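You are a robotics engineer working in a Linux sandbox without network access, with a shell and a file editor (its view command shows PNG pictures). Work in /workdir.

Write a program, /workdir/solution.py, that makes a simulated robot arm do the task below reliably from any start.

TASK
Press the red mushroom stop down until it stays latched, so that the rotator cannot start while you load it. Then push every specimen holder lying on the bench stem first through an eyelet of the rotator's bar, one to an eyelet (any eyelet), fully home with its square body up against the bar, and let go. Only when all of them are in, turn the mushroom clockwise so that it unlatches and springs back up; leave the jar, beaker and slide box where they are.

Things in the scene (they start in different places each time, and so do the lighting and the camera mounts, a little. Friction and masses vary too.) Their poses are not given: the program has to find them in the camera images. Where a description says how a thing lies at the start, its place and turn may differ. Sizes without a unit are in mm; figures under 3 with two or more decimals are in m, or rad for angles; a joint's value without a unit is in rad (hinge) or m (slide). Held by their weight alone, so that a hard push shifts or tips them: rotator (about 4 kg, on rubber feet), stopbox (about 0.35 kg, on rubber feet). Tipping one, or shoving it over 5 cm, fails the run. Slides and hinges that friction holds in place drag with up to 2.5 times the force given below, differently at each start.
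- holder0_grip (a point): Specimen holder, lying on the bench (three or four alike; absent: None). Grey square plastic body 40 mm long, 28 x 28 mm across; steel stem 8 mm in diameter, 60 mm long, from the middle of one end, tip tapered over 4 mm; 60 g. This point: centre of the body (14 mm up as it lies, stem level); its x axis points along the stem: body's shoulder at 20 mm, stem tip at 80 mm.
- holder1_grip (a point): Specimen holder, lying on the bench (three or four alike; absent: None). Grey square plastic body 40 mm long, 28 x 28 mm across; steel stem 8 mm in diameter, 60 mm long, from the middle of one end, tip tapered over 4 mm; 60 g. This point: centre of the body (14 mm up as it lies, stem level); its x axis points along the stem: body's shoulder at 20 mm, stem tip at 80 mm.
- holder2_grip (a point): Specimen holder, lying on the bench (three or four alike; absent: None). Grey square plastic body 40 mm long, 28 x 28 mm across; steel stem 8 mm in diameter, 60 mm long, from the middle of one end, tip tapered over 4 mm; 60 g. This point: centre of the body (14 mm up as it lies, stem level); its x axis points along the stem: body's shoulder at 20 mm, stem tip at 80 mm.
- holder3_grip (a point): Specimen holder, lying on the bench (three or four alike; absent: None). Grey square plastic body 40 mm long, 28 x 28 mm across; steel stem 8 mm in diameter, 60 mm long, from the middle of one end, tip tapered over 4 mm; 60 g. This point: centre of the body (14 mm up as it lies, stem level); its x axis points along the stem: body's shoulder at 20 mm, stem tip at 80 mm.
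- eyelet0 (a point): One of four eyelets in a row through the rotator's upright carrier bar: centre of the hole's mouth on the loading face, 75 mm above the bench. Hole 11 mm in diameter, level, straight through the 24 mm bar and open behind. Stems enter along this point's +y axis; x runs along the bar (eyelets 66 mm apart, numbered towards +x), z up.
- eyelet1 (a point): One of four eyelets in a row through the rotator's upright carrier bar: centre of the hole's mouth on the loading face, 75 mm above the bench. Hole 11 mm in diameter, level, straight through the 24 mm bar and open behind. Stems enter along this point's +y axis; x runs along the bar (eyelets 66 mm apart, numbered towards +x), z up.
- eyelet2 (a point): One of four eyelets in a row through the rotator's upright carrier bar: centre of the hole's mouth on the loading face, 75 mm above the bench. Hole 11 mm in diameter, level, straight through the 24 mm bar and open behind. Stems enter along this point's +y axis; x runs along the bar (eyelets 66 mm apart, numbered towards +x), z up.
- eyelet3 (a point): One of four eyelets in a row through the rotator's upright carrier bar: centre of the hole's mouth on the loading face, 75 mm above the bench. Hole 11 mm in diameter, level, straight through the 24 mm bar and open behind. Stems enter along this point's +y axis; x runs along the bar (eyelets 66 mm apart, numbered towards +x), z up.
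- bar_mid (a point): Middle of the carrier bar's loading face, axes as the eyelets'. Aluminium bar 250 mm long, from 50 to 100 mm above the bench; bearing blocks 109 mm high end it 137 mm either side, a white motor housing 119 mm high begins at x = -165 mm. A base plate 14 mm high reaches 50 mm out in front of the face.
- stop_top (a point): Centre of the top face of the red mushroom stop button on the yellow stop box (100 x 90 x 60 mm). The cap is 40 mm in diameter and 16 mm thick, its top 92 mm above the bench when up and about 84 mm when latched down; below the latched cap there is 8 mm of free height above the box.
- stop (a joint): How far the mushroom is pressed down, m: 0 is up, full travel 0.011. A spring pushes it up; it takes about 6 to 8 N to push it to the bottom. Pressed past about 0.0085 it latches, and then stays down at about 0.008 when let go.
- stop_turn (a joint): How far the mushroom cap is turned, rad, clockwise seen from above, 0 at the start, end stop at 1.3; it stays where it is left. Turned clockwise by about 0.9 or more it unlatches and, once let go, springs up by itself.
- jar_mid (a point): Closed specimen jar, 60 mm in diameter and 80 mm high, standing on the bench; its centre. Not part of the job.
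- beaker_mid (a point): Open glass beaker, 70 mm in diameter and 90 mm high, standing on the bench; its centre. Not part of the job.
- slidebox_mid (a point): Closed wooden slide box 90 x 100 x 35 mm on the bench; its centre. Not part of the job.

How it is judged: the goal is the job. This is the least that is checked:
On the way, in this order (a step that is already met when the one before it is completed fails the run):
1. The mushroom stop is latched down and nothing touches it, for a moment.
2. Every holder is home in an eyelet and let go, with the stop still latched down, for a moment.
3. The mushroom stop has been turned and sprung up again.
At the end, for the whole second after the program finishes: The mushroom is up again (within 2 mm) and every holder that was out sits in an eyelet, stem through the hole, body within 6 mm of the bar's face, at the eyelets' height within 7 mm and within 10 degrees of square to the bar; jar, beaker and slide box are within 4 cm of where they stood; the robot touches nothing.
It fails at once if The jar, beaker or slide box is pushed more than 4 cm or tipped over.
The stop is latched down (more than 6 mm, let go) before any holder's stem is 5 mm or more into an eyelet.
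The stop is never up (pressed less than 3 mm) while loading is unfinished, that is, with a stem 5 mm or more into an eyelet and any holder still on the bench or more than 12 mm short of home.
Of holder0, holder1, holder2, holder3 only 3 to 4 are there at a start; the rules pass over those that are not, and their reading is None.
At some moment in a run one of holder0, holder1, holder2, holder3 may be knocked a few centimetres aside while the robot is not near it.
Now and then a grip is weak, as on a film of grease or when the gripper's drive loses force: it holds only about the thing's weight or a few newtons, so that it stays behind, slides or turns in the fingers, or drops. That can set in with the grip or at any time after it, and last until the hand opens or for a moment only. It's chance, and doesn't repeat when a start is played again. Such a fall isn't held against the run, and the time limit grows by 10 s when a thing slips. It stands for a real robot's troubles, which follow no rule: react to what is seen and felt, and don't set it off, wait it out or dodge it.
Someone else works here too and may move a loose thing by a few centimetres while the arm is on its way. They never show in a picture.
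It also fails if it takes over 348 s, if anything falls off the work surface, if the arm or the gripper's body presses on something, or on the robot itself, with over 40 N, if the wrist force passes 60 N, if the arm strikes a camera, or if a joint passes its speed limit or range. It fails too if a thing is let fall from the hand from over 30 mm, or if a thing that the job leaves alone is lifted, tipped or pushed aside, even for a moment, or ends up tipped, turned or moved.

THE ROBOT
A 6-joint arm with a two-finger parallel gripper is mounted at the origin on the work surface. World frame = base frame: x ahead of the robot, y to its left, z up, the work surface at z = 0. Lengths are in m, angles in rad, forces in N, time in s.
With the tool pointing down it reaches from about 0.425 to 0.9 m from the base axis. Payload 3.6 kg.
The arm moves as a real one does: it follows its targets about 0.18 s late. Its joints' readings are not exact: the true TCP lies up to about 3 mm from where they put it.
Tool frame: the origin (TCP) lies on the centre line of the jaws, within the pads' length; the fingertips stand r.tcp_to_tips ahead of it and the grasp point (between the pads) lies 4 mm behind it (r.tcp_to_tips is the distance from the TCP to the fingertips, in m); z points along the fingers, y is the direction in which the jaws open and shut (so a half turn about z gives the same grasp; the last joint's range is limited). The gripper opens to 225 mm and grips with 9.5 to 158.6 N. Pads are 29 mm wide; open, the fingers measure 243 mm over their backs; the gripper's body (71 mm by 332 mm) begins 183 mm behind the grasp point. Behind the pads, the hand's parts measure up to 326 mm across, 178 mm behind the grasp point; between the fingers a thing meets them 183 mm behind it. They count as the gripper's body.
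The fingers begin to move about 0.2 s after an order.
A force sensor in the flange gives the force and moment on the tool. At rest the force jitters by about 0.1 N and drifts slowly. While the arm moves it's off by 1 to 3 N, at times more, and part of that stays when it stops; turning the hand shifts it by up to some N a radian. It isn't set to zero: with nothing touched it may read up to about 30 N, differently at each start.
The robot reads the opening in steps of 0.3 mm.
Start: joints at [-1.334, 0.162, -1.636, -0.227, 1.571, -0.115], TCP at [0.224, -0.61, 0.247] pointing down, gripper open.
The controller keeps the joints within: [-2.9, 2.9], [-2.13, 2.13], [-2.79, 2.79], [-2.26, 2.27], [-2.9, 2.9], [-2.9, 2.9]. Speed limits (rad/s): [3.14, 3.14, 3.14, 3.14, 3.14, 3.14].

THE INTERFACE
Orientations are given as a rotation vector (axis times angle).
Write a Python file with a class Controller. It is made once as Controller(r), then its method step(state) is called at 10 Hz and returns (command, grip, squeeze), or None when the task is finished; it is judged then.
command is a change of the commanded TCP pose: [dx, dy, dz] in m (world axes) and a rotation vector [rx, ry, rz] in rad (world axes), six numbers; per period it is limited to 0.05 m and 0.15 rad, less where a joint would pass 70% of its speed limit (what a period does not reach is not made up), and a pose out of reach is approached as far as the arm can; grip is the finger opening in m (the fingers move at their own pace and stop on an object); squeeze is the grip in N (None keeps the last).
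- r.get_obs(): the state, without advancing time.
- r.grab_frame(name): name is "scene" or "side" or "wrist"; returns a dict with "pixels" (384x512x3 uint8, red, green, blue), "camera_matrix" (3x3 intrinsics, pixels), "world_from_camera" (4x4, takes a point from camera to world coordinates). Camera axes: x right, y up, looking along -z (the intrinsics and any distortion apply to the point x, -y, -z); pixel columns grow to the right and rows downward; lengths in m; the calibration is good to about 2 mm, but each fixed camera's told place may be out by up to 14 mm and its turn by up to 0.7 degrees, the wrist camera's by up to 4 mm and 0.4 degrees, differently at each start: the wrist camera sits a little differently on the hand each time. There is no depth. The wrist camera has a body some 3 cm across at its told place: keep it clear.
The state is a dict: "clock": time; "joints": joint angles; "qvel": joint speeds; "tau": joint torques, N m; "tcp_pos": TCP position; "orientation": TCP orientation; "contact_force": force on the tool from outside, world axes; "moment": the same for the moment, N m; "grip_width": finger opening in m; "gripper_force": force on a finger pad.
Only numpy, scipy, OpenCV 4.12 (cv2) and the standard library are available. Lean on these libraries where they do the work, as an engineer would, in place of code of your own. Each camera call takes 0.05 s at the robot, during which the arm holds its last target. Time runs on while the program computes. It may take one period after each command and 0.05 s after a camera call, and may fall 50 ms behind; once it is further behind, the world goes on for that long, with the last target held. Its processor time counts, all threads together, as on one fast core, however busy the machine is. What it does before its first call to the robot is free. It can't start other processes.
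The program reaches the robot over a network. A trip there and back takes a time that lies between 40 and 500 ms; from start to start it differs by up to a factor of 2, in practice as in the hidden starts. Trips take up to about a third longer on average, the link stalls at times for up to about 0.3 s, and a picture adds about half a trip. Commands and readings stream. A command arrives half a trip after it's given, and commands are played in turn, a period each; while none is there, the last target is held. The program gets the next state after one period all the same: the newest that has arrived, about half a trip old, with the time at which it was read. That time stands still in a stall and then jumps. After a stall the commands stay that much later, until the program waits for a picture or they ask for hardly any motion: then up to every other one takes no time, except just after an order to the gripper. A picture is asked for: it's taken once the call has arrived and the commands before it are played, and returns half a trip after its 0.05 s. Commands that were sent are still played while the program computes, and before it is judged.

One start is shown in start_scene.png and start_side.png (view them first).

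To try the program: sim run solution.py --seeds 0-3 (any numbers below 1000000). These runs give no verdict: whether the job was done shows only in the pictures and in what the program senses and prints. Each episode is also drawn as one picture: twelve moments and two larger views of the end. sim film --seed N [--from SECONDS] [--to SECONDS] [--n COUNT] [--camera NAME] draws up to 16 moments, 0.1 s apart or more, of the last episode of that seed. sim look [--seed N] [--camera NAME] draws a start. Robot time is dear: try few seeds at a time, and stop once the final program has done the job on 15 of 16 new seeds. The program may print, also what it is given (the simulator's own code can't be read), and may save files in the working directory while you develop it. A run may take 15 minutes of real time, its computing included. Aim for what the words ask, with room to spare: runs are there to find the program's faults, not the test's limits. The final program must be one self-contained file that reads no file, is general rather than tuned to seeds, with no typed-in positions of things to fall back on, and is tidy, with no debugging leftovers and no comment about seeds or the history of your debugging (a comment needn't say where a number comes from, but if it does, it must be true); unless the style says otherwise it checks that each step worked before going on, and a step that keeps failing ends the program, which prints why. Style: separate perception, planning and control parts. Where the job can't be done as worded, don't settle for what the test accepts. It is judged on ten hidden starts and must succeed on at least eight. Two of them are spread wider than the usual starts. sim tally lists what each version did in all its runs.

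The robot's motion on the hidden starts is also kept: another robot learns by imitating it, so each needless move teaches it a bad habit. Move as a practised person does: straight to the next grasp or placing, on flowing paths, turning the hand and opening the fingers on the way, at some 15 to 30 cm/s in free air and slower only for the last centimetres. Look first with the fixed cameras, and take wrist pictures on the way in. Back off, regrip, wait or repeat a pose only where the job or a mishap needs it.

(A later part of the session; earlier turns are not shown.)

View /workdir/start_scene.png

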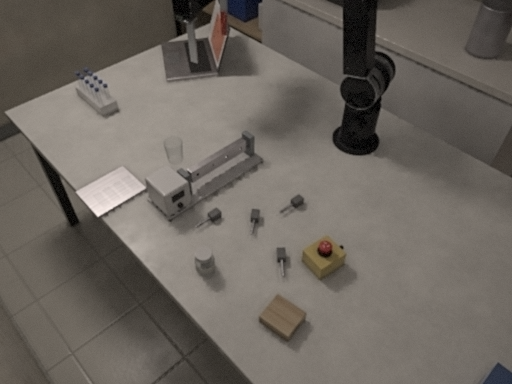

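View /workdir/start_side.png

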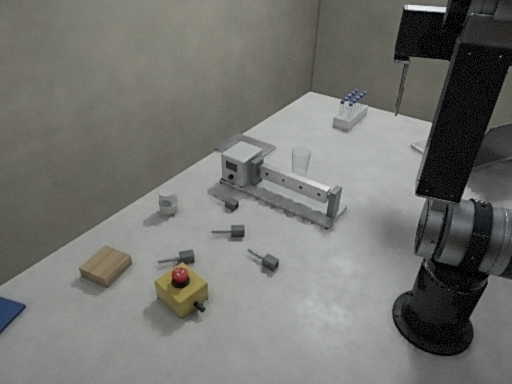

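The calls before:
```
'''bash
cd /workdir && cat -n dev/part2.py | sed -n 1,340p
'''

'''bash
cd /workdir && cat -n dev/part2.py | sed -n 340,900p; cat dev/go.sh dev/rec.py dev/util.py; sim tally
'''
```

```text
     1	
     2	# ======================================================================================
     3	# Planning
     4	# ======================================================================================
     5	
     6	PERIOD = 0.1
     7	FREE_SPEED, NEAR_SPEED, YAW_RATE = 0.28, 0.16, 1.25
     8	ACCELERATION, CORNER_ACCELERATION = 0.6, 1.2
     9	TRAVEL_HEIGHT = 135 * MM  # of the TCP: a held holder clears everything on the bench
    10	GRASP_RISE = 1 * MM       # of the TCP above the centre of a body
    11	WRIST_RANGE = 2.75        # of the last joint, with a margin
    12	BACKWARD_COST = 1.5       # rad of turning that it is worth to have the camera on the stem's side
    13	
    14	
    15	@dataclass
    16	class Waypoint:
    17	    pose: np.ndarray
    18	    speed: float = FREE_SPEED  # on the way to it
    19	    blend: float = 0.0         # the corner is rounded from this far before it
    20	
    21	
    22	def plan_path(start, waypoints):
    23	    """Poses, one a period, from rest to rest through the waypoints with rounded corners."""
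    24	    metric = np.array([1, 1, 1, FREE_SPEED / YAW_RATE])
    25	    knots = [start * metric] + [waypoint.pose * metric for waypoint in waypoints]
    26	    points, limits = [knots[0]], [0.0]
    27	    for waypoint, before, corner, after in zip(waypoints, knots, knots[1:], knots[2:] + knots[-1:]):
    28	        entry = corner + unit(before - corner) * min(waypoint.blend, np.linalg.norm(points[-1] - corner))
    29	        leave = corner + unit(after - corner) * min(waypoint.blend, 0.6 * np.linalg.norm(after - corner))
    30	        for a, b, c in ((points[-1], (points[-1] + entry) / 2, entry), (entry, corner, leave)):
    31	            length = np.linalg.norm(b - a) + np.linalg.norm(c - b)
    32	            if length > 0.01 * MM:
    33	                u = np.linspace(0, 1, 3 + int(length / (0.5 * MM)))[1:, None]
    34	                points += list((1 - u) ** 2 * a + 2 * u * (1 - u) * b + u ** 2 * c)
    35	                limits += [waypoint.speed] * len(u)
    36	    if len(points) < 3:
    37	        return []
    38	    points = np.array(points)
    39	    steps = np.diff(points, axis=0)
    40	    lengths, heading = np.linalg.norm(steps, axis=1) + 1e-9, unit(steps)
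    41	    share = np.maximum(np.linalg.norm(heading[:, :3], axis=1), np.abs(heading[:, 3])) + 1e-9
    42	    curvature = np.linalg.norm(np.diff(heading, axis=0), axis=1) / lengths[1:] + 1e-9
    43	    squared = np.minimum((limits[1:] / share)[:-1] ** 2, CORNER_ACCELERATION / curvature)
    44	    squared, gain = np.pad(squared, 1), 2 * ACCELERATION * np.append(0, np.cumsum(lengths))
    45	    squared = np.minimum(np.minimum.accumulate(squared - gain) + gain,
    46	                         np.minimum.accumulate((squared + gain)[::-1])[::-1] - gain)
    47	    speeds = np.sqrt(np.maximum(squared, 0))
    48	    times = np.append(0, np.cumsum(2 * lengths / (speeds[1:] + speeds[:-1] + 1e-6)))
    49	    ticks = np.linspace(0, times[-1], int(np.ceil(times[-1] / PERIOD)) + 1)[1:]
    50	    return np.column_stack([np.interp(ticks, times, axis) for axis in points.T]) / metric
    51	
    52	
    53	def arm_bearing(point):
    54	    """The first joint's angle with the TCP at a point; the hand's yaw with the last joint at 0."""
    55	    return np.arctan2(point[1], point[0]) - np.arcsin(ARM_OFFSET / np.hypot(*point[:2]))
    56	
    57	
    58	def wrist_place(point):
    59	    """Where the wrist is from the shoulder, outward and up, with the TCP at a point."""
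    60	    return np.array([np.sqrt(point[0] ** 2 + point[1] ** 2 - ARM_OFFSET ** 2), point[2]]) + WRIST_FROM_TCP
    61	
    62	
    63	def lowest_height(point):
    64	    """How low the TCP can go at a place; near the base the folded elbow limits it."""
    65	    return np.sqrt(max(ELBOW_FOLDED ** 2 - wrist_place(point)[0] ** 2, 0)) - WRIST_FROM_TCP[1]
    66	
    67	
    68	def lift_off(hand):
    69	    """A first small rise that leaves the elbow still: it sticks, and a holder would scrape the bench."""
    70	    outward, up = unit(wrist_place(hand)) * 8 * MM
    71	    return hand + UP * outward - np.append(turn(arm_bearing(hand))[:, 0], 0) * up
    72	
    73	
    74	def reachable(pose):
    75	    """The same pose with its yaw counted the way the last joint has to turn."""
    76	    bearing = arm_bearing(pose)
    77	    return np.append(pose[:3], bearing + wrap(pose[3] - bearing))
    78	
    79	
    80	def with_yaw_near(point, yaw, clockwise_room=0.0):
    81	    """A pose at a point, as near to a yaw as the last joint allows."""
    82	    bearing = arm_bearing(point)
    83	    return np.append(point[:3], np.clip(yaw, bearing - WRIST_RANGE + clockwise_room, bearing + WRIST_RANGE))
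    84	
    85	
    86	def overhead(pose, setback=0.0):
    87	    """Above a pose, set back so that the fingers don't hide the place from the wrist camera."""
    88	    return at_height(shifted(pose, x=-setback), TRAVEL_HEIGHT)
    89	
    90	
    91	@dataclass
    92	class Grasp:
    93	    """Where the hand is on a holder, in the holder's axes."""
    94	    backward: bool  # the stem points away from the wrist camera's side
    95	    along: float = -2 * MM
    96	    rise: float = GRASP_RISE
    97	    opening: float = 44 * MM
    98	    across: float = 0.0
    99	
   100	    def hand(self, holder):
   101	        return reachable(shifted(holder, self.along, self.across, self.rise, np.pi * self.backward))
   102	
   103	    def holder(self, hand):
   104	        return shifted(shifted(hand, yaw=np.pi * self.backward), -self.along, -self.across, -self.rise)
   105	
   106	    def corrected(self, slip):
   107	        """The grasp as measured, so that it puts the stem's tip where it is meant to be."""
   108	        return replace(self, along=self.along - slip[0], across=self.across - slip[1] - STEM_TIP * slip[3])
   109	
   110	
   111	def holder_boxes(poses):
   112	    return [(pose, box) for pose in poses for box in (BODY, STEM)]
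   113	
   114	
   115	def clearance(points, obstacles):
   116	    """Least level distance of points from the (pose, box) obstacles that reach up to them."""
   117	    least = np.inf
   118	    for pose, box in obstacles:
   119	        local = to_local(pose, points)
   120	        outside = np.maximum(box[0] - local, local - box[1])[local[:, 2] < box[1, 2] + 3 * MM, :2]
   121	        least = np.min(outside.max(axis=1), initial=least)
   122	    return least
   123	
   124	
   125	def choose_side(holder, seat, hand_yaw):
   126	    """Of the two ways round to grasp a holder, the one that turns the hand least."""
   127	    def turning(grasp):
   128	        pick, place = grasp.hand(holder), grasp.hand(seat)
   129	        if max(abs(pose[3] - arm_bearing(pose)) for pose in (pick, place)) > WRIST_RANGE:
   130	            return np.inf
   131	        return abs(pick[3] - hand_yaw) + abs(place[3] - pick[3]) + BACKWARD_COST * grasp.backward
   132	
   133	    return min(Grasp(False), Grasp(True), key=turning)
   134	
   135	
   136	def plan_grasp(holder, seat, hand_yaw, obstacles, tips):
   137	    """The deepest, most central grasp that leaves the fingers room; None if there is none."""
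   138	    backward = choose_side(holder, seat, hand_yaw).backward
   139	    for rise, along, opening in product((GRASP_RISE, 12 * MM, 16 * MM), np.array([-2, -9, -16]) * MM,
   140	                                        np.array([44, 39, 35]) * MM):
   141	        fingers = [[along + x, side * (opening / 2 + y), rise - tips] for side in (-1, 1)
   142	                   for x in np.linspace(-PAD_HALF, PAD_HALF, 7) for y in np.linspace(0, FINGER_THICKNESS, 3)]
   143	        if (holder[2] + rise > lowest_height(shifted(holder, x=along))
   144	                and clearance(to_world(holder, fingers), obstacles) > opening / 2 - BODY_HALF - 1.5 * MM):
   145	            return Grasp(backward, along, rise, opening)
   146	    return None
   147	
   148	
   149	def assign_eyelets(holders, seats):
   150	    """An eyelet for each holder, as (holder index, eyelet) pairs: short trips, well within reach."""
   151	    eyelets = list(seats)
   152	    cramped = [max(0, REACH[0] - np.hypot(*shifted(seats[e], x=-STEM_TIP)[:2])) for e in eyelets]
   153	    cost = [[apart(holder, seats[e]) + 5 * c for e, c in zip(eyelets, cramped)] for holder in holders]
   154	    return [(i, eyelets[j]) for i, j in zip(*linear_sum_assignment(cost))]
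   155	
   156	
   157	def parking_place(rotator, hand, obstacles):
   158	    """A free place before the rotator, near the hand, to lay a holder down on; or None."""
   159	    places = [shifted(at_height(rotator, 0), x, -150 * MM, BODY_HALF, np.pi / 2)
   160	              for x in np.linspace(EYELET_X[0], EYELET_X[-1], 7)]
   161	    swept = [[x, 0, -BODY_HALF] for x in np.linspace(-SHOULDER, STEM_TIP + 20 * MM, 13)]
   162	    free = [place for place in places if clearance(to_world(place, swept), obstacles) > 40 * MM
   163	            and np.hypot(*place[:2]) > REACH[0] - 0.04]
   164	    return min(free, key=lambda place: apart(place, hand), default=None)
   165	
   166	
   167	# ======================================================================================
   168	# Control
   169	# ======================================================================================
   170	
   171	LIGHT_SQUEEZE, HOLDER_SQUEEZE, CAP_SQUEEZE = 9.5, 18.0, 30.0
   172	CAP_OPENING, UNLATCH_TURN = 70 * MM, 1.15
   173	AIM_OFFSETS = np.array([[0, 0.4], [0, 2], [0, -1.6], [1.8, 0.4], [-1.8, 0.4]]) * MM  # across and up, tried in turn
   174	ATTEMPTS = 4
   175	
   176	
   177	class Arm:
   178	    """Streams targets to the robot. Methods that take time are generators, one step a period."""
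   179	
   180	    def __init__(self, robot):
   181	        self.robot = robot
   182	        self.target = pose_of(rigid(self.state["orientation"], self.position))
   183	        self.opening, self.squeeze = self.width, HOLDER_SQUEEZE
   184	        self.exit = []  # waypoints that lead clear of the last contact; the next move starts with them
   185	
   186	    @property
   187	    def state(self):
   188	        return self.robot.get_obs()
   189	
   190	    @property
   191	    def position(self):
   192	        return self.state["tcp_pos"]
   193	
   194	    @property
   195	    def width(self):
   196	        return self.state["grip_width"]
   197	
   198	    def lost_holder(self):
   199	        return self.width < 2 * BODY_HALF - 5 * MM
   200	
   201	    def command(self, pose):
   202	        pose = at_height(pose, max(pose[2], lowest_height(pose)))
   203	        change, self.target = pose - self.target, pose
   204	        return np.array([*change[:3], 0, 0, change[3]]), self.opening, self.squeeze
   205	
   206	    def move(self, *waypoints, until=lambda: False):
   207	        """Follow waypoints; returns False if `until` came true on the way."""
   208	        waypoints, self.exit = self.exit + list(waypoints), []
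   209	        for pose in plan_path(self.target, waypoints):
   210	            if until():
   211	                return False
   212	            yield self.command(pose)
   213	        return True
   214	
   215	    def travel(self, pose, opening=None, until=lambda: False):
   216	        """Rise to the travelling height and flow on to a pose, setting the fingers once clear."""
   217	        def on_the_way():
   218	            if opening is not None and self.target[2] > TRAVEL_HEIGHT - 10 * MM:
   219	                self.opening = opening
   220	            return until()
   221	
   222	        low = self.exit[-1].pose if self.exit else self.target
   223	        climb = TRAVEL_HEIGHT - low[2]
   224	        rise = [Waypoint(overhead(low), 0.22, min(45 * MM, 0.6 * climb))] if climb > 5 * MM else []
   225	        on_the_way()
   226	        return (yield from self.move(*rise, Waypoint(pose), until=on_the_way))
   227	
   228	    def wait(self, seconds, until=lambda: False):
   229	        """Hold the target; returns True as soon as `until` comes true."""
   230	        for _ in range(round(seconds / PERIOD)):
   231	            if until():
   232	                return True
   233	            yield self.command(self.target)
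   234	        return until()
   235	
   236	    def grip(self, opening, seconds=0.4, squeeze=None):
   237	        self.opening, self.squeeze = opening, squeeze or self.squeeze
   238	        yield from self.wait(seconds)
   239	
   240	    def resynchronise(self, tolerance):
   241	        """At a stop in free air: if the arm is off its target, take its place at rest as the target."""
   242	        def on_target():
   243	            return np.linalg.norm(self.position - self.target[:3]) < tolerance
   244	
   245	        if not (yield from self.wait(1.5, on_target)):
   246	            self.target = reachable(pose_of(rigid(self.state["orientation"], self.position)))
   247	
   248	
   249	class Push:
   250	    """Depth and opposing force of a straight push. The force is zeroed until contact is near."""
   251	
   252	    def __init__(self, arm, origin, direction):
   253	        self.arm, self.origin, self.direction = arm, origin[:3], np.asarray(direction)
   254	        self.free = []
   255	        self.history = []  # (depth beyond the origin, force)
   256	
   257	    def read(self):
   258	        state = self.arm.state
   259	        depth = (state["tcp_pos"] - self.origin) @ self.direction
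   260	        force = -state["contact_force"] @ self.direction
   261	        if depth < -4 * MM or not self.free:
   262	            self.free = self.free[-2:] + [force]
   263	        self.history.append((depth, 0.0 if depth < -4 * MM else force - np.median(self.free)))
   264	        return self.history[-1]
   265	
   266	    def exceeds(self, force):
   267	        return self.read()[1] > force
   268	
   269	    def onset(self, force):
   270	        """The depth at which the force first rose above a level."""
   271	        first = next(i for i, (_, felt) in enumerate(self.history) if felt > force)
   272	        return (self.history[first - 1][0] + self.history[first][0]) / 2
   273	
   274	    def way_back(self):
   275	        """The history from the deepest point on."""
   276	        return self.history[np.argmax([depth for depth, _ in self.history]):]
   277	
   278	
   279	class Job:
   280	    """The steps of the job, and what is known of the bench."""
   281	
   282	    def __init__(self, robot):
   283	        self.arm, self.cameras, self.tips = Arm(robot), Cameras(robot), robot.tcp_to_tips
   284	        self.rotator = self.stop = None
   285	        self.holders = []     # poses of those on the bench
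   286	        self.shortfalls = {}  # eyelet: how far short of home its holder is
   287	        self.phantoms = []    # places that looked like a holder from afar only
   288	        self.count = 3        # holders known to exist
   289	        self.bench = 0.0      # the bench's height by the arm's readings, felt at the stop
   290	        self.misses = 0       # of the eyelet by the stem, since the last holder went in
   291	        self.mishaps = 0
   292	
   293	    def run(self):
   294	        self.look_around()
   295	        rough = self.rotator
   296	        yield from self.survey_rotator(opening=0.0)
   297	        self.shift_rough_poses((self.rotator - rough) * [1, 1, 0, 0])
   298	        yield from self.latch_stop()
   299	        yield from self.load_holders()
   300	        yield from self.grip_cap()
   301	        while not self.looks_loaded():
   302	            self.mishap("the rotator does not look fully loaded")
   303	            yield from self.arm.grip(CAP_OPENING)
   304	            yield from self.take_stock()
   305	            false_alarm = self.loaded()
   306	            yield from self.load_holders()
   307	            yield from self.grip_cap()
   308	            if false_alarm:
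   309	                break
   310	        yield from self.release_stop()
   311	
   312	    def mishap(self, what):
   313	        print(f"{self.arm.state['clock']:.1f} s: {what}")
   314	        self.mishaps += 1
   315	        if self.mishaps > 14:
   316	            raise Failure(f"too many mishaps, the last: {what}")
   317	
   318	    # ---- Looking ----
   319	
   320	    def look_around(self):
   321	        """Find everything roughly with the fixed cameras, brought into line with each other."""
   322	        views = dict(zip(Cameras.FIXED, self.cameras.fixed()))
   323	        self.cameras.calibrate_wrist()
   324	        sightings = {name: (*spot_rotator(view), spot_cap(view)) for name, view in views.items()}
   325	        best, score, _ = max(sightings.values(), key=lambda sighting: sighting[1])
   326	        caps = [cap for _, _, cap in sightings.values() if cap is not None]
   327	        if score < 0.2 or not caps:
   328	            raise Failure("the fixed cameras do not show both the rotator and the stop")
   329	        ends = {name: to_world(pose, BEARINGS.mean(axis=1)) for name, (pose, _, _) in sightings.items()
   330	                if pose is not None and apart(pose, best) < 0.08 and abs(wrap(pose[3] - best[3])) < 0.1}
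   331	        mean_ends, mean_cap = np.mean(list(ends.values()), axis=0), np.mean(caps, axis=0)
   332	        for name, seen in ends.items():
   333	            cap = sightings[name][2]
   334	            self.cameras.register(name, views[name], np.vstack([seen, mean_cap if cap is None else cap]),
   335	                                  np.vstack([mean_ends, mean_cap]))
   336	        along = mean_ends[0] - mean_ends[1]
   337	        self.rotator = np.array([*mean_ends.mean(axis=0)[:2], 0, np.arctan2(along[1], along[0])])
   338	        self.stop = np.array([*mean_cap[:2], 0, 0])
   339	        self.holders = self.holders_from_afar(list(views.values()))
   340
```

```text
   340	
   341	    def shift_rough_poses(self, shift):
   342	        self.cameras.fixed_shift = shift[:3]
   343	        self.stop = self.stop + shift
   344	        self.holders = [pose + shift for pose in self.holders]
   345	
   346	    def may_lie_at(self, point):
   347	        """Whether a loose holder can be at a place: within reach, and not inside a known thing."""
   348	        solid = [(self.rotator, box) for box in (*BEARINGS, HOUSING)]
   349	        return (in_workspace(point) and apart(point, self.stop) > 45 * MM
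   350	                and to_local(self.rotator, point[:3])[1] < 0 and clearance(point[None, :3], solid) > 10 * MM)
   351	
   352	    def fixtures(self):
   353	        """(pose, box) of all that stands above the rotator's base plate."""
   354	        seated = [shifted(seat_pose(self.rotator, e), x=-short) for e, short in self.shortfalls.items()]
   355	        return [(self.rotator, box) for box in (BAR, *BEARINGS, HOUSING)] + holder_boxes(seated)
   356	
   357	    def hide_fixtures(self, view):
   358	        for pose, box in self.fixtures():
   359	            view.hide(to_world(pose, corners(box + [[-5 * MM], [5 * MM]])))
   360	        return view
   361	
   362	    def holders_from_afar(self, views):
   363	        def wanted(point):
   364	            return self.may_lie_at(point) and all(apart(point, place) > 30 * MM for place in self.phantoms)
   365	
   366	        found = holders_in_fixed_views([self.hide_fixtures(view) for view in views], wanted)
   367	        return found[:len(EYELET_X) - len(self.shortfalls)]
   368	
   369	    def holders_from_above(self, view, wanted):
   370	        """Exact poses of the loose holders in a wrist view."""
   371	        found = spot_holders(view, holder_model, lambda point: self.may_lie_at(point) and wanted(point), 5)
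   372	        poses = [measure_holder(view, self.resting(pose), 6 * MM) for pose, score in found if score > 0.15]
   373	        return [pose for pose in poses if pose is not None]
   374	
   375	    def resting(self, pose):
   376	        """A holder's pose at the height of what it lies on: the bench or the rotator's plate."""
   377	        on_plate = clearance(at_height(pose, 0)[None, :3], [(self.rotator, PLATE)]) < 0
   378	        return at_height(pose, self.bench + BODY_HALF + PLATE[1, 2] * on_plate)
   379	
   380	    def survey_rotator(self, opening):
   381	        """Measure the rotator with the wrist camera; returns the view."""
   382	        for _ in range(ATTEMPTS):
   383	            above = shifted(at_height(self.rotator, 0), 0, -100 * MM, 160 * MM, np.pi / 2)
   384	            yield from self.arm.travel(reachable(above), opening)
   385	            view = self.cameras.wrist()
   386	            pose, support = find_rotator(view, self.rotator)
   387	            if support > 0.45:
   388	                self.rotator = pose
   389	                return view
   390	            self.mishap("the rotator is not where it was seen")
   391	            pose, score = max(map(spot_rotator, self.cameras.fixed()), key=lambda result: result[1])
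   392	            if score > 0.25:
   393	                self.rotator = pose
   394	        raise Failure("the rotator cannot be measured")
   395	
   396	    def take_stock(self):
   397	        """With an empty hand, find out anew which holders are in the eyelets and which are not."""
   398	        view = yield from self.survey_rotator(Grasp.opening)
   399	        self.shortfalls = {}
   400	        for eyelet in range(len(EYELET_X)):
   401	            shortfall, score = measure_shortfall(view, seat_pose(self.rotator, eyelet))
   402	            if score > 0.2:
   403	                self.shortfalls[eyelet] = shortfall
   404	        near = self.holders_from_above(self.hide_fixtures(view), lambda point: True)
   405	        far = self.holders_from_afar(self.cameras.fixed())
   406	        self.holders = near + [pose for pose in far if all(apart(pose, other) > 35 * MM for other in near)]
   407	        yield from self.arm.resynchronise(2 * MM)
   408	
   409	    # ---- The stop ----
   410	
   411	    def look_at_stop(self, yaw, setback, opening):
   412	        """Go above the stop and measure it with the wrist camera."""
   413	        for _ in range(ATTEMPTS):
   414	            above = overhead(with_yaw_near(self.stop, yaw, UNLATCH_TURN), setback)
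   415	            yield from self.arm.travel(above, opening)
   416	            seen = measure_stop(self.cameras.wrist())
   417	            if seen is not None:
   418	                self.stop = seen[0]
   419	                return
   420	            self.mishap("the stop is not where it was seen")
   421	            caps = [cap for cap in map(spot_cap, self.cameras.fixed()) if cap is not None] or [self.stop[:3]]
   422	            self.stop = np.array([*np.mean(caps, axis=0)[:2], 0, 0])
   423	            setback += 25 * MM
   424	        raise Failure("the stop cannot be measured")
   425	
   426	    def latch_stop(self):
   427	        yaw = self.arm.target[3]
   428	        if self.holders:
   429	            index, _, grasp = self.next_load(np.append(self.stop[:3], yaw))
   430	            yaw = grasp.hand(self.holders[index])[3]
   431	        for _ in range(ATTEMPTS):
   432	            yield from self.look_at_stop(yaw, 50 * MM, 0.0)
   433	            if (yield from self.press(np.array([*self.stop[:2], CAP_UP + self.tips, self.arm.target[3]]))):
   434	                return
   435	            self.mishap("the stop did not latch")
   436	        raise Failure("the stop does not latch")
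   437	
   438	    def press(self, touch):
   439	        """Press the cap to the bottom with the closed fingers; returns whether it stayed down."""
   440	        arm, push = self.arm, Push(self.arm, touch, [0, 0, -1])
   441	        yield from arm.move(Waypoint(touch + UP * 22 * MM, NEAR_SPEED, 25 * MM),
   442	                            Waypoint(touch + UP * 5 * MM, NEAR_SPEED),
   443	                            Waypoint(touch - UP * 11 * MM, 0.012), until=lambda: push.exceeds(2.2))
   444	        if not (yield from arm.wait(1.2, lambda: push.exceeds(2.2))):
   445	            return False
   446	        top = push.onset(2.2)
   447	        if top > 6.5 * MM:  # met at the latched height
   448	            return True
   449	        self.bench = -top
   450	        yield from arm.move(Waypoint(touch - UP * (top + CAP_TRAVEL), 0.012), until=lambda: push.exceeds(20))
   451	        yield from arm.wait(0.2, lambda: push.exceeds(20))
   452	        yield from arm.move(Waypoint(touch - UP * (top - 3 * MM), 0.018), until=lambda: push.exceeds(np.inf))
   453	        yield from arm.wait(1.5, lambda: push.read()[0] < push.way_back()[0][0] - 4.5 * MM)
   454	        spring = [force for depth, force in push.way_back() if top + MM < depth < top + 7.5 * MM]
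   455	        return push.way_back()[0][0] > top + 8.5 * MM and min(spring, default=0) < 1.8
   456	
   457	    def grip_cap(self):
   458	        """Take the latched cap between the fingers; they are still closing when this returns."""
   459	        arm = self.arm
   460	        yield from self.look_at_stop(arm.target[3], 0.0, CAP_OPENING)
   461	        yield from arm.resynchronise(4 * MM)
   462	        hold = np.array([*self.stop[:2], self.bench + CAP_LATCHED - 13 * MM + self.tips, arm.target[3]])
   463	        yield from arm.move(Waypoint(hold + UP * 45 * MM, NEAR_SPEED, 20 * MM),
   464	                            Waypoint(hold + UP * 18 * MM, NEAR_SPEED), Waypoint(hold, 0.06))
   465	        yield from arm.grip(0.0, 0.3, CAP_SQUEEZE)
   466	
   467	    def release_stop(self):
   468	        """Turn the gripped cap clockwise, let go, and see that it has sprung up."""
   469	        arm = self.arm
   470	        for attempt in range(ATTEMPTS):
   471	            if attempt:
   472	                self.mishap("the stop did not spring up")
   473	                yield from self.grip_cap()
   474	            yield from arm.wait(1.5, lambda: arm.state["gripper_force"] > 5)
   475	            if abs(arm.width - 2 * CAP_RADIUS) < 4 * MM:
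   476	                pressed = arm.target - UP * 3.3 * MM  # bearing down keeps the light box from turning along
   477	                yield from arm.move(Waypoint(pressed, 0.02), Waypoint(shifted(pressed, yaw=-UNLATCH_TURN), 0.2))
   478	            yield from arm.grip(CAP_OPENING)
   479	            yield from arm.move(Waypoint(overhead(arm.target), NEAR_SPEED))
   480	            seen = measure_stop(self.cameras.wrist())
   481	            if seen is not None and seen[1] > (CAP_UP + CAP_LATCHED) / 2:
   482	                return
   483	        raise Failure("the stop does not unlatch")
   484	
   485	    # ---- The holders ----
   486	
   487	    def obstacles(self, holder=None):
   488	        others = [pose for pose in self.holders if pose is not holder]
   489	        return self.fixtures() + holder_boxes(others) + [(self.rotator, PLATE), (self.stop, STOP_BOX)]
   490	
   491	    def grasp_for(self, holder, eyelet, hand):
   492	        return plan_grasp(holder, seat_pose(self.rotator, eyelet), hand[3], self.obstacles(holder), self.tips)
   493	
   494	    def next_load(self, hand):
   495	        """The nearest holder that there is room to grasp: its index, its eyelet and the grasp."""
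   496	        seats = {e: seat_pose(self.rotator, e) for e in range(len(EYELET_X)) if e not in self.shortfalls}
   497	        options = [(i, e, self.grasp_for(self.holders[i], e, hand)) for i, e in assign_eyelets(self.holders, seats)]
   498	        i, e, grasp = min(options, key=lambda option: (option[2] is None, apart(self.holders[option[0]], hand)))
   499	        return i, e, grasp or choose_side(self.holders[i], seats[e], hand[3])
   500	
   501	    def short_eyelets(self):
   502	        return [eyelet for eyelet, shortfall in self.shortfalls.items() if shortfall > 3.5 * MM]
   503	
   504	    def loaded(self):
   505	        return (not self.short_eyelets() and len(self.shortfalls) >= self.count
   506	                and (not self.holders or len(self.shortfalls) == len(EYELET_X)))
   507	
   508	    def load_holders(self):
   509	        while not self.loaded():
   510	            if self.short_eyelets():
   511	                self.mishap("a holder is not fully home")
   512	                yield from self.reseat(self.short_eyelets()[0])
   513	            elif self.holders:
   514	                yield from self.load_next()
   515	            else:
   516	                self.mishap("a holder is unaccounted for")
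   517	                self.phantoms = []
   518	                yield from self.take_stock()
   519	
   520	    def looks_loaded(self):
   521	        """Whether the fixed cameras show the holders in line in their eyelets, and none left over."""
   522	        full, doubtful, views = len(self.shortfalls) == len(EYELET_X), set(self.shortfalls), []
   523	        for name in Cameras.FIXED:
   524	            if doubtful or not full:
   525	                views += self.cameras.fixed([name])
   526	                doubtful -= holders_in_line(views[-1], self.rotator, self.shortfalls)
   527	        return not doubtful and (full or not self.holders_from_afar(views))
   528	
   529	    def check_seated(self, view):
   530	        """Note any loaded holder that a wrist view shows to have come partly out."""
   531	        for eyelet in self.shortfalls:
   532	            shortfall, score = measure_shortfall(view, seat_pose(self.rotator, eyelet))
   533	            if score > 0.3:
   534	                self.shortfalls[eyelet] = shortfall
   535	
   536	    def load_next(self):
   537	        """Try to bring one holder from the bench into an eyelet."""
   538	        index, eyelet, grasp = self.next_load(self.arm.target)
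   539	        if not (yield from self.look_at_holder(index, grasp)):
   540	            return
   541	        grasp = self.grasp_for(self.holders[index], eyelet, self.arm.target)
   542	        if grasp is None:
   543	            self.mishap("there is no room for the fingers beside a holder")
   544	            return
   545	        holder = self.holders.pop(index)
   546	        yield from self.pick_up(holder, grasp)
   547	        if not (yield from self.carry_and_insert(grasp, eyelet)):
   548	            yield from self.free_hand(grasp, holder)
   549	
   550	    def look_at_holder(self, index, grasp):
   551	        """Go above a holder and measure it; returns whether it can be grasped from there."""
   552	        guess = self.holders[index]
   553	        yield from self.arm.travel(overhead(grasp.hand(guess), 30 * MM), grasp.opening)
   554	        view = self.hide_fixtures(self.cameras.wrist())
   555	        pose = measure_holder(view, self.resting(guess), 18 * MM, SURE_SCORE)
   556	        if pose is None:
   557	            others = [other for other in self.holders if other is not guess]
   558	            found = self.holders_from_above(view, lambda point: all(apart(point, o) > 25 * MM for o in others))
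   559	            pose = min(found, key=lambda candidate: apart(candidate, guess), default=None)
   560	        if pose is not None:
   561	            self.holders[index] = pose
   562	            return apart(pose, guess) < 70 * MM
   563	        self.mishap("a holder is not where it was seen")
   564	        self.phantoms.append(guess)
   565	        self.holders = self.holders_from_afar(self.cameras.fixed())
   566	        return False
   567	
   568	    def pick_up(self, holder, grasp):
   569	        arm, hand = self.arm, grasp.hand(holder)
   570	        arm.opening = grasp.opening
   571	        yield from arm.resynchronise(7 * MM)
   572	        yield from arm.move(Waypoint(at_height(hand, TRAVEL_HEIGHT - 15 * MM), blend=30 * MM),
   573	                            Waypoint(hand + UP * 25 * MM, 0.2), Waypoint(hand, 0.08))
   574	        yield from arm.grip(0.0, 0.5, HOLDER_SQUEEZE)
   575	        under_bar = to_local(self.rotator, to_world(holder, [STEM_TIP, 0, 0]))[1] + 20 * MM
   576	        arm.exit = [Waypoint(lift_off(hand), NEAR_SPEED, 3 * MM)]
   577	        if under_bar > 0:
   578	            arm.exit.append(Waypoint(lift_off(hand) - self.inward * (under_bar + 20 * MM), 0.08, 10 * MM))
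   579	
   580	    @property
   581	    def inward(self):
   582	        return np.append(turn(self.rotator[3])[:, 1], 0)
   583	
   584	    def carry_and_insert(self, grasp, eyelet):
   585	        """Carry the held holder to an eyelet, push it home and let go; returns whether that worked."""
   586	        arm = self.arm
   587	        for _ in range(2):
   588	            before = grasp.hand(shifted(seat_pose(self.rotator, eyelet), x=-82 * MM))
   589	            if not (yield from arm.travel(overhead(before), until=arm.lost_holder)):
   590	                self.mishap("the holder slipped out of the fingers")
   591	                return False
   592	            view = self.cameras.wrist()
   593	            held = self.measure_grasp(view, grasp)
   594	            if held is None or held.along > SHOULDER - PAD_HALF - 2 * MM:
   595	                self.mishap("the holder has shifted in the fingers")
   596	                return False
   597	            self.update_rotator(view, grasp.backward)
   598	            if (yield from self.insert(held, eyelet)):
   599	                return True
   600	            self.mishap("the stem did not go in")
   601	            self.misses += 1
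   602	        return False
   603	
   604	    @staticmethod
   605	    def measure_grasp(view, grasp):
   606	        """The grasp as the wrist camera sees it, or None if the holder is not level in the fingers."""
   607	        slip, support = measure_slip(view, grasp.holder(view.hand))
   608	        return grasp.corrected(slip) if support > 0.5 and abs(slip[4]) < 0.09 else None
   609	
   610	    def update_rotator(self, view, backward):
   611	        pose, support = measure_rotator(view, self.rotator)
   612	        if backward:
   613	            return
   614	        if support < 0.5:
   615	            pose, support = find_rotator(view, self.rotator)
   616	        if support > 0.4:
   617	            self.rotator = pose
   618	            self.check_seated(view)
   619	
   620	    def slide_home(self, contact, home, lead_in):
   621	        """Push on from `contact` until the bar is felt; returns how far short of `home`, and if felt."""
   622	        arm, inward = self.arm, self.inward
   623	        push, full = Push(arm, contact, inward[:3]), (home - contact) @ inward
   624	
   625	        def resisted():
   626	            depth, force = push.read()
   627	            return force > (3.5 if depth > full - 2 * MM else 9)
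   628	
   629	        felt = not (yield from arm.move(*lead_in, Waypoint(home - inward * 3.5 * MM, 0.08), Waypoint(home, 0.015),
   630	                                        Waypoint(home + inward * 3 * MM, 0.0015), until=resisted))
   631	        felt = felt or (yield from arm.wait(0.7, resisted))
   632	        return full - push.read()[0], felt
   633	
   634	    def insert(self, grasp, eyelet):
   635	        """Thread the stem, slide the holder home and let go; or plan the way out and return False."""
   636	        arm, inward = self.arm, self.inward
   637	        home = grasp.hand(shifted(seat_pose(self.rotator, eyelet), 0, *AIM_OFFSETS[self.misses % len(AIM_OFFSETS)]))
   638	        mouth = home - inward * (STEM_TIP - SHOULDER)
   639	        short, felt = yield from self.slide_home(mouth, home, [
   640	            Waypoint(mouth - inward * 18 * MM, NEAR_SPEED, 10 * MM), Waypoint(mouth - inward * 9 * MM, 0.04),
   641	            Waypoint(mouth + inward * 10 * MM, 0.02)])
   642	        if short > 4 * MM or arm.lost_holder() or not (felt or self.measure_grasp(self.cameras.wrist(), grasp, 0.25)):
   643	            arm.exit = [Waypoint(mouth - inward * 10 * MM, 0.07), Waypoint(mouth - inward * 22 * MM, 0.05)]
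   644	            return False
   645	        self.shortfalls[eyelet], self.misses = 0.0, 0
   646	        self.count = max(self.count, len(self.shortfalls))
   647	        yield from arm.move(Waypoint(home - inward * (short + 0.4 * MM)))  # let go under load, it would spring back
   648	        yield from arm.grip(Grasp.opening, 0.3)
   649	        if not (felt and self.holders):
   650	            yield from arm.wait(0.2)
   651	            view = self.cameras.wrist()
   652	            self.update_rotator(view, False)
   653	        return True
   654	
   655	    def reseat(self, eyelet):
   656	        """Nudge a holder that sits short in its eyelet home with the closed fingers."""
   657	        seat, shortfall = seat_pose(self.rotator, eyelet), self.shortfalls[eyelet]
   658	        behind = Grasp(False, along=-(SHOULDER + 3.5 * MM + PAD_HALF), rise=-4 * MM)
   659	        home, contact = behind.hand(seat), behind.hand(shifted(seat, x=-shortfall, z=-SAG * shortfall))
   660	        yield from self.arm.travel(overhead(contact - self.inward * 20 * MM), 0.0)
   661	        yield from self.slide_home(contact, home, [Waypoint(contact - self.inward * 20 * MM, NEAR_SPEED, 10 * MM),
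   662	                                                   Waypoint(contact - self.inward * 6 * MM, 0.05),
   663	                                                   Waypoint(home - self.inward * 4 * MM, 0.025)])
   664	        self.arm.exit = [Waypoint(home - self.inward * 12 * MM, 0.04, 4 * MM)]
   665	        yield from self.take_stock()
   666	
   667	    def free_hand(self, grasp, origin):
   668	        """After a mishap, lay down whatever is still in the fingers, and look for the holder anew."""
   669	        arm = self.arm
   670	        self.count = max(self.count, len(self.shortfalls) + 1)
   671	        at_rotator = bool(arm.exit) or self.misses > 0
   672	        yield from arm.travel(overhead(arm.exit[-1].pose if arm.exit else arm.target))
   673	        yield from arm.resynchronise(3 * MM)
   674	        if arm.width > STEM_RADIUS:
   675	            place = parking_place(self.rotator, arm.target, self.obstacles()[:-2] + [(self.stop, STOP_BOX)])
   676	            yield from self.lay_down(grasp, origin if place is None else place, 0.0 if place is None else 50 * MM)
   677	            guess = grasp.holder(arm.target)
   678	        else:
   679	            guess = origin if apart(arm.target, origin) < 0.1 else grasp.holder(arm.target)
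   680	        if at_rotator:
   681	            yield from self.take_stock()
   682	        else:
   683	            self.holders.append(self.resting(guess))
   684	
   685	    def lay_down(self, grasp, place, draw):
   686	        """Lower the holder until it lies on the bench, drawing it back so that a hanging stem trails."""
   687	        arm, hand = self.arm, grasp.hand(self.resting(place))
   688	        start = at_height(grasp.hand(shifted(place, x=draw)), 105 * MM)
   689	        push = Push(arm, start, [0, 0, -1])
   690	        arm.squeeze = LIGHT_SQUEEZE
   691	        if (yield from arm.move(Waypoint(overhead(start), blend=20 * MM), Waypoint(start, NEAR_SPEED),
   692	                                Waypoint(hand + (start - hand) * 0.15, 0.04), Waypoint(hand + UP * MM, 0.02),
   693	                                until=lambda: push.exceeds(10))):
   694	            yield from arm.wait(0.1)
   695	        yield from arm.grip(Grasp.opening)
   696	
   697	
   698	class Controller:
   699	    def __init__(self, r):
   700	        self.steps = Job(r).run()
   701	
   702	    def step(self, state):
   703	        try:
   704	            return next(self.steps, None)
   705	        except Failure as failure:
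   706	            print(f"Giving up: {failure}.")
   707	            return None
cd /workdir; cat dev/part1.py dev/part2.py > solution.py; cat solution.py dev/rec.py $2 > dev/try.py
sim run dev/try.py --seeds $1 > dev/out.txt
python3 - <<'P'
import re,os,pickle
def conv(a,b):
    f=open(a,'rb');L=[[],[],[]];P={}
    try:
        while 1:
            d,n,p=pickle.load(f)
            for x,y in zip(L,d): x+=y
            if p: P[n]=(*p[0][:3],[tuple(r) for r in p[0][3]])
    except Exception: pass
    pickle.dump((*L,list(P.values())),open(b,'wb'));os.remove(a)
for l in open('/workdir/dev/out.txt'):
    m=re.match(r'seed (\d+):',l)
    if m: s=m[1]
    m=re.search(r'REC (\d+)',l)
    if m:
        if os.path.exists(f'data/r_{m[1]}.pkl'): conv(f'data/r_{m[1]}.pkl',f'data/run{s}.pkl')
    elif 'printed:' not in l: print(l,end='')
P


import pickle as _pk, time as _tm
_FR=[];_LOG=[];_EV=[]
np.set_printoptions(precision=1,suppress=True,linewidth=200)
class _R:
    def __init__(s,r): s.r=r; s.tcp_to_tips=r.tcp_to_tips; s.get_obs=r.get_obs
    def grab_frame(s,n):
        f=dict(s.r.grab_frame(n)); f['name']=n; f['obs']=s.r.get_obs(); _FR.append(f); return f
def _spy(name,fmt):
    fn=globals()[name]
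    def w(*a):
        o=fn(*a); _EV.append((name,len(_FR)-1,[x for x in a[1:] if not callable(x)],o.__dict__ if hasattr(o,'__dict__') else o))
        if fmt: print('  f%d %.1f'%(len(_FR)-1,_FR[-1]['obs']['clock']),name,fmt(a,o) if o is not None else None)
        return o
    globals()[name]=w
_spy('measure_slip',None);_spy('measure_stop',None)
_spy('find_rotator',None);_spy('measure_holder',None);_spy('measure_rotator',None);_spy('holders_in_fixed_views',None);_spy('measure_shortfall',None)
_P=[];_pi=Push.__init__
def _init(s,*a): _pi(s,*a); _P.append((s.arm.state['clock'],s.origin,s.direction,s.history))
Push.__init__=_init
_C=Controller
class Controller(_C):
    def __init__(s,r): super().__init__(_R(r)); s.k=int(_tm.time()*1000)%10**8; print('REC',s.k)
    n=[0,0,0];f=None
    def dump(s):
        s.f=s.f or open('/workdir/data/r_%d.pkl'%s.k,'wb')
        _pk.dump(([L[k:] for L,k in zip((_FR,_LOG,_EV),s.n)],len(_P),[(a,b,c,np.array(d)) for a,b,c,d in _P[-1:]]),s.f);s.f.flush();s.n=[len(L) for L in (_FR,_LOG,_EV)]
    def step(s,st):
        try: o=super().step(st)
        except Exception:
            s.dump(); raise
        _LOG.append((st,o))
        s.dump()
        return o
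import pickle,glob,time,sys
np.set_printoptions(precision=2,suppress=True,linewidth=220)
def big(v,k=3): return cv2.resize(v.rgb[...,::-1].astype(np.uint8),None,fx=k,fy=k,interpolation=cv2.INTER_CUBIC)
def paint(im,uv,k=3,col=(0,255,0)):
    for a,b,_ in uv:
        a,b=a+(b-a)*.2,b-(b-a)*.2
        cv2.line(im,tuple(((a*k+(k-1)/2)*16).round().astype(int)),tuple(((b*k+(k-1)/2)*16).round().astype(int)),col,1,cv2.LINE_AA,4)
def show(im,v,model,p,k,col=(0,255,0)):
    for c in model(to_local(p,v.eye)): paint(im,v.project(to_world(p,c.edges)),k,col)
def V(f): return View(f['pixels'],f['camera_matrix'],f['world_from_camera'])
def grid(ims,n):
    ims=list(ims)
    while len(ims)%n: ims.append(ims[0]*0)
    return np.vstack([np.hstack(ims[i:i+n]) for i in range(0,len(ims),n)])
class Fake:
    tcp_to_tips=.008
    def grab_frame(s,n): return s.f
    def get_obs(s): return s.f['obs']
def cams(fr):
    r=Fake();c=Cameras(r);r.f=[f for f in fr if f['name']=='wrist'][0];c.calibrate_wrist()
    def W(f): r.f=f; return c.wrist()
    return c,W
version 1, dev/probe0.py: 1 runs, on seeds 0; peak wrist force 0 N, highest fall 0 mm, largest shift of a thing to be left alone 0 mm
version 2, dev/probe1.py: 1 runs, on seeds 1; peak wrist force 4 N, highest fall 0 mm, largest shift of a thing to be left alone 0 mm
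version 3, dev/probe2.py: 24 runs, on seeds 0-23; peak wrist force 0 N, highest fall 0 mm, largest shift of a thing to be left alone 0 mm
version 4, dev/probe3.py: 3 runs, on seeds 8-10; peak wrist force 47 N, highest fall 0 mm, largest shift of a thing to be left alone 0 mm
version 5, dev/try.py: 2 runs, on seeds 1-2; peak wrist force 31 N, highest fall 4 mm, largest shift of a thing to be left alone 0 mm
version 6, dev/try.py: 4 runs, on seeds 1-4; peak wrist force 11 N, highest fall 0 mm, largest shift of a thing to be left alone 0 mm
version 7, dev/try.py: 2 runs, on seeds 1-2; peak wrist force 62 N, highest fall 3 mm, largest shift of a thing to be left alone 0 mm
version 8, dev/try.py: 1 runs, on seeds 13; peak wrist force 4 N, highest fall 0 mm, largest shift of a thing to be left alone 0 mm
version 9, dev/try.py: 4 runs, on seeds 3-6; peak wrist force 20 N, highest fall 23 mm, largest shift of a thing to be left alone 3 mm
The program as it stands hasn't run.
```

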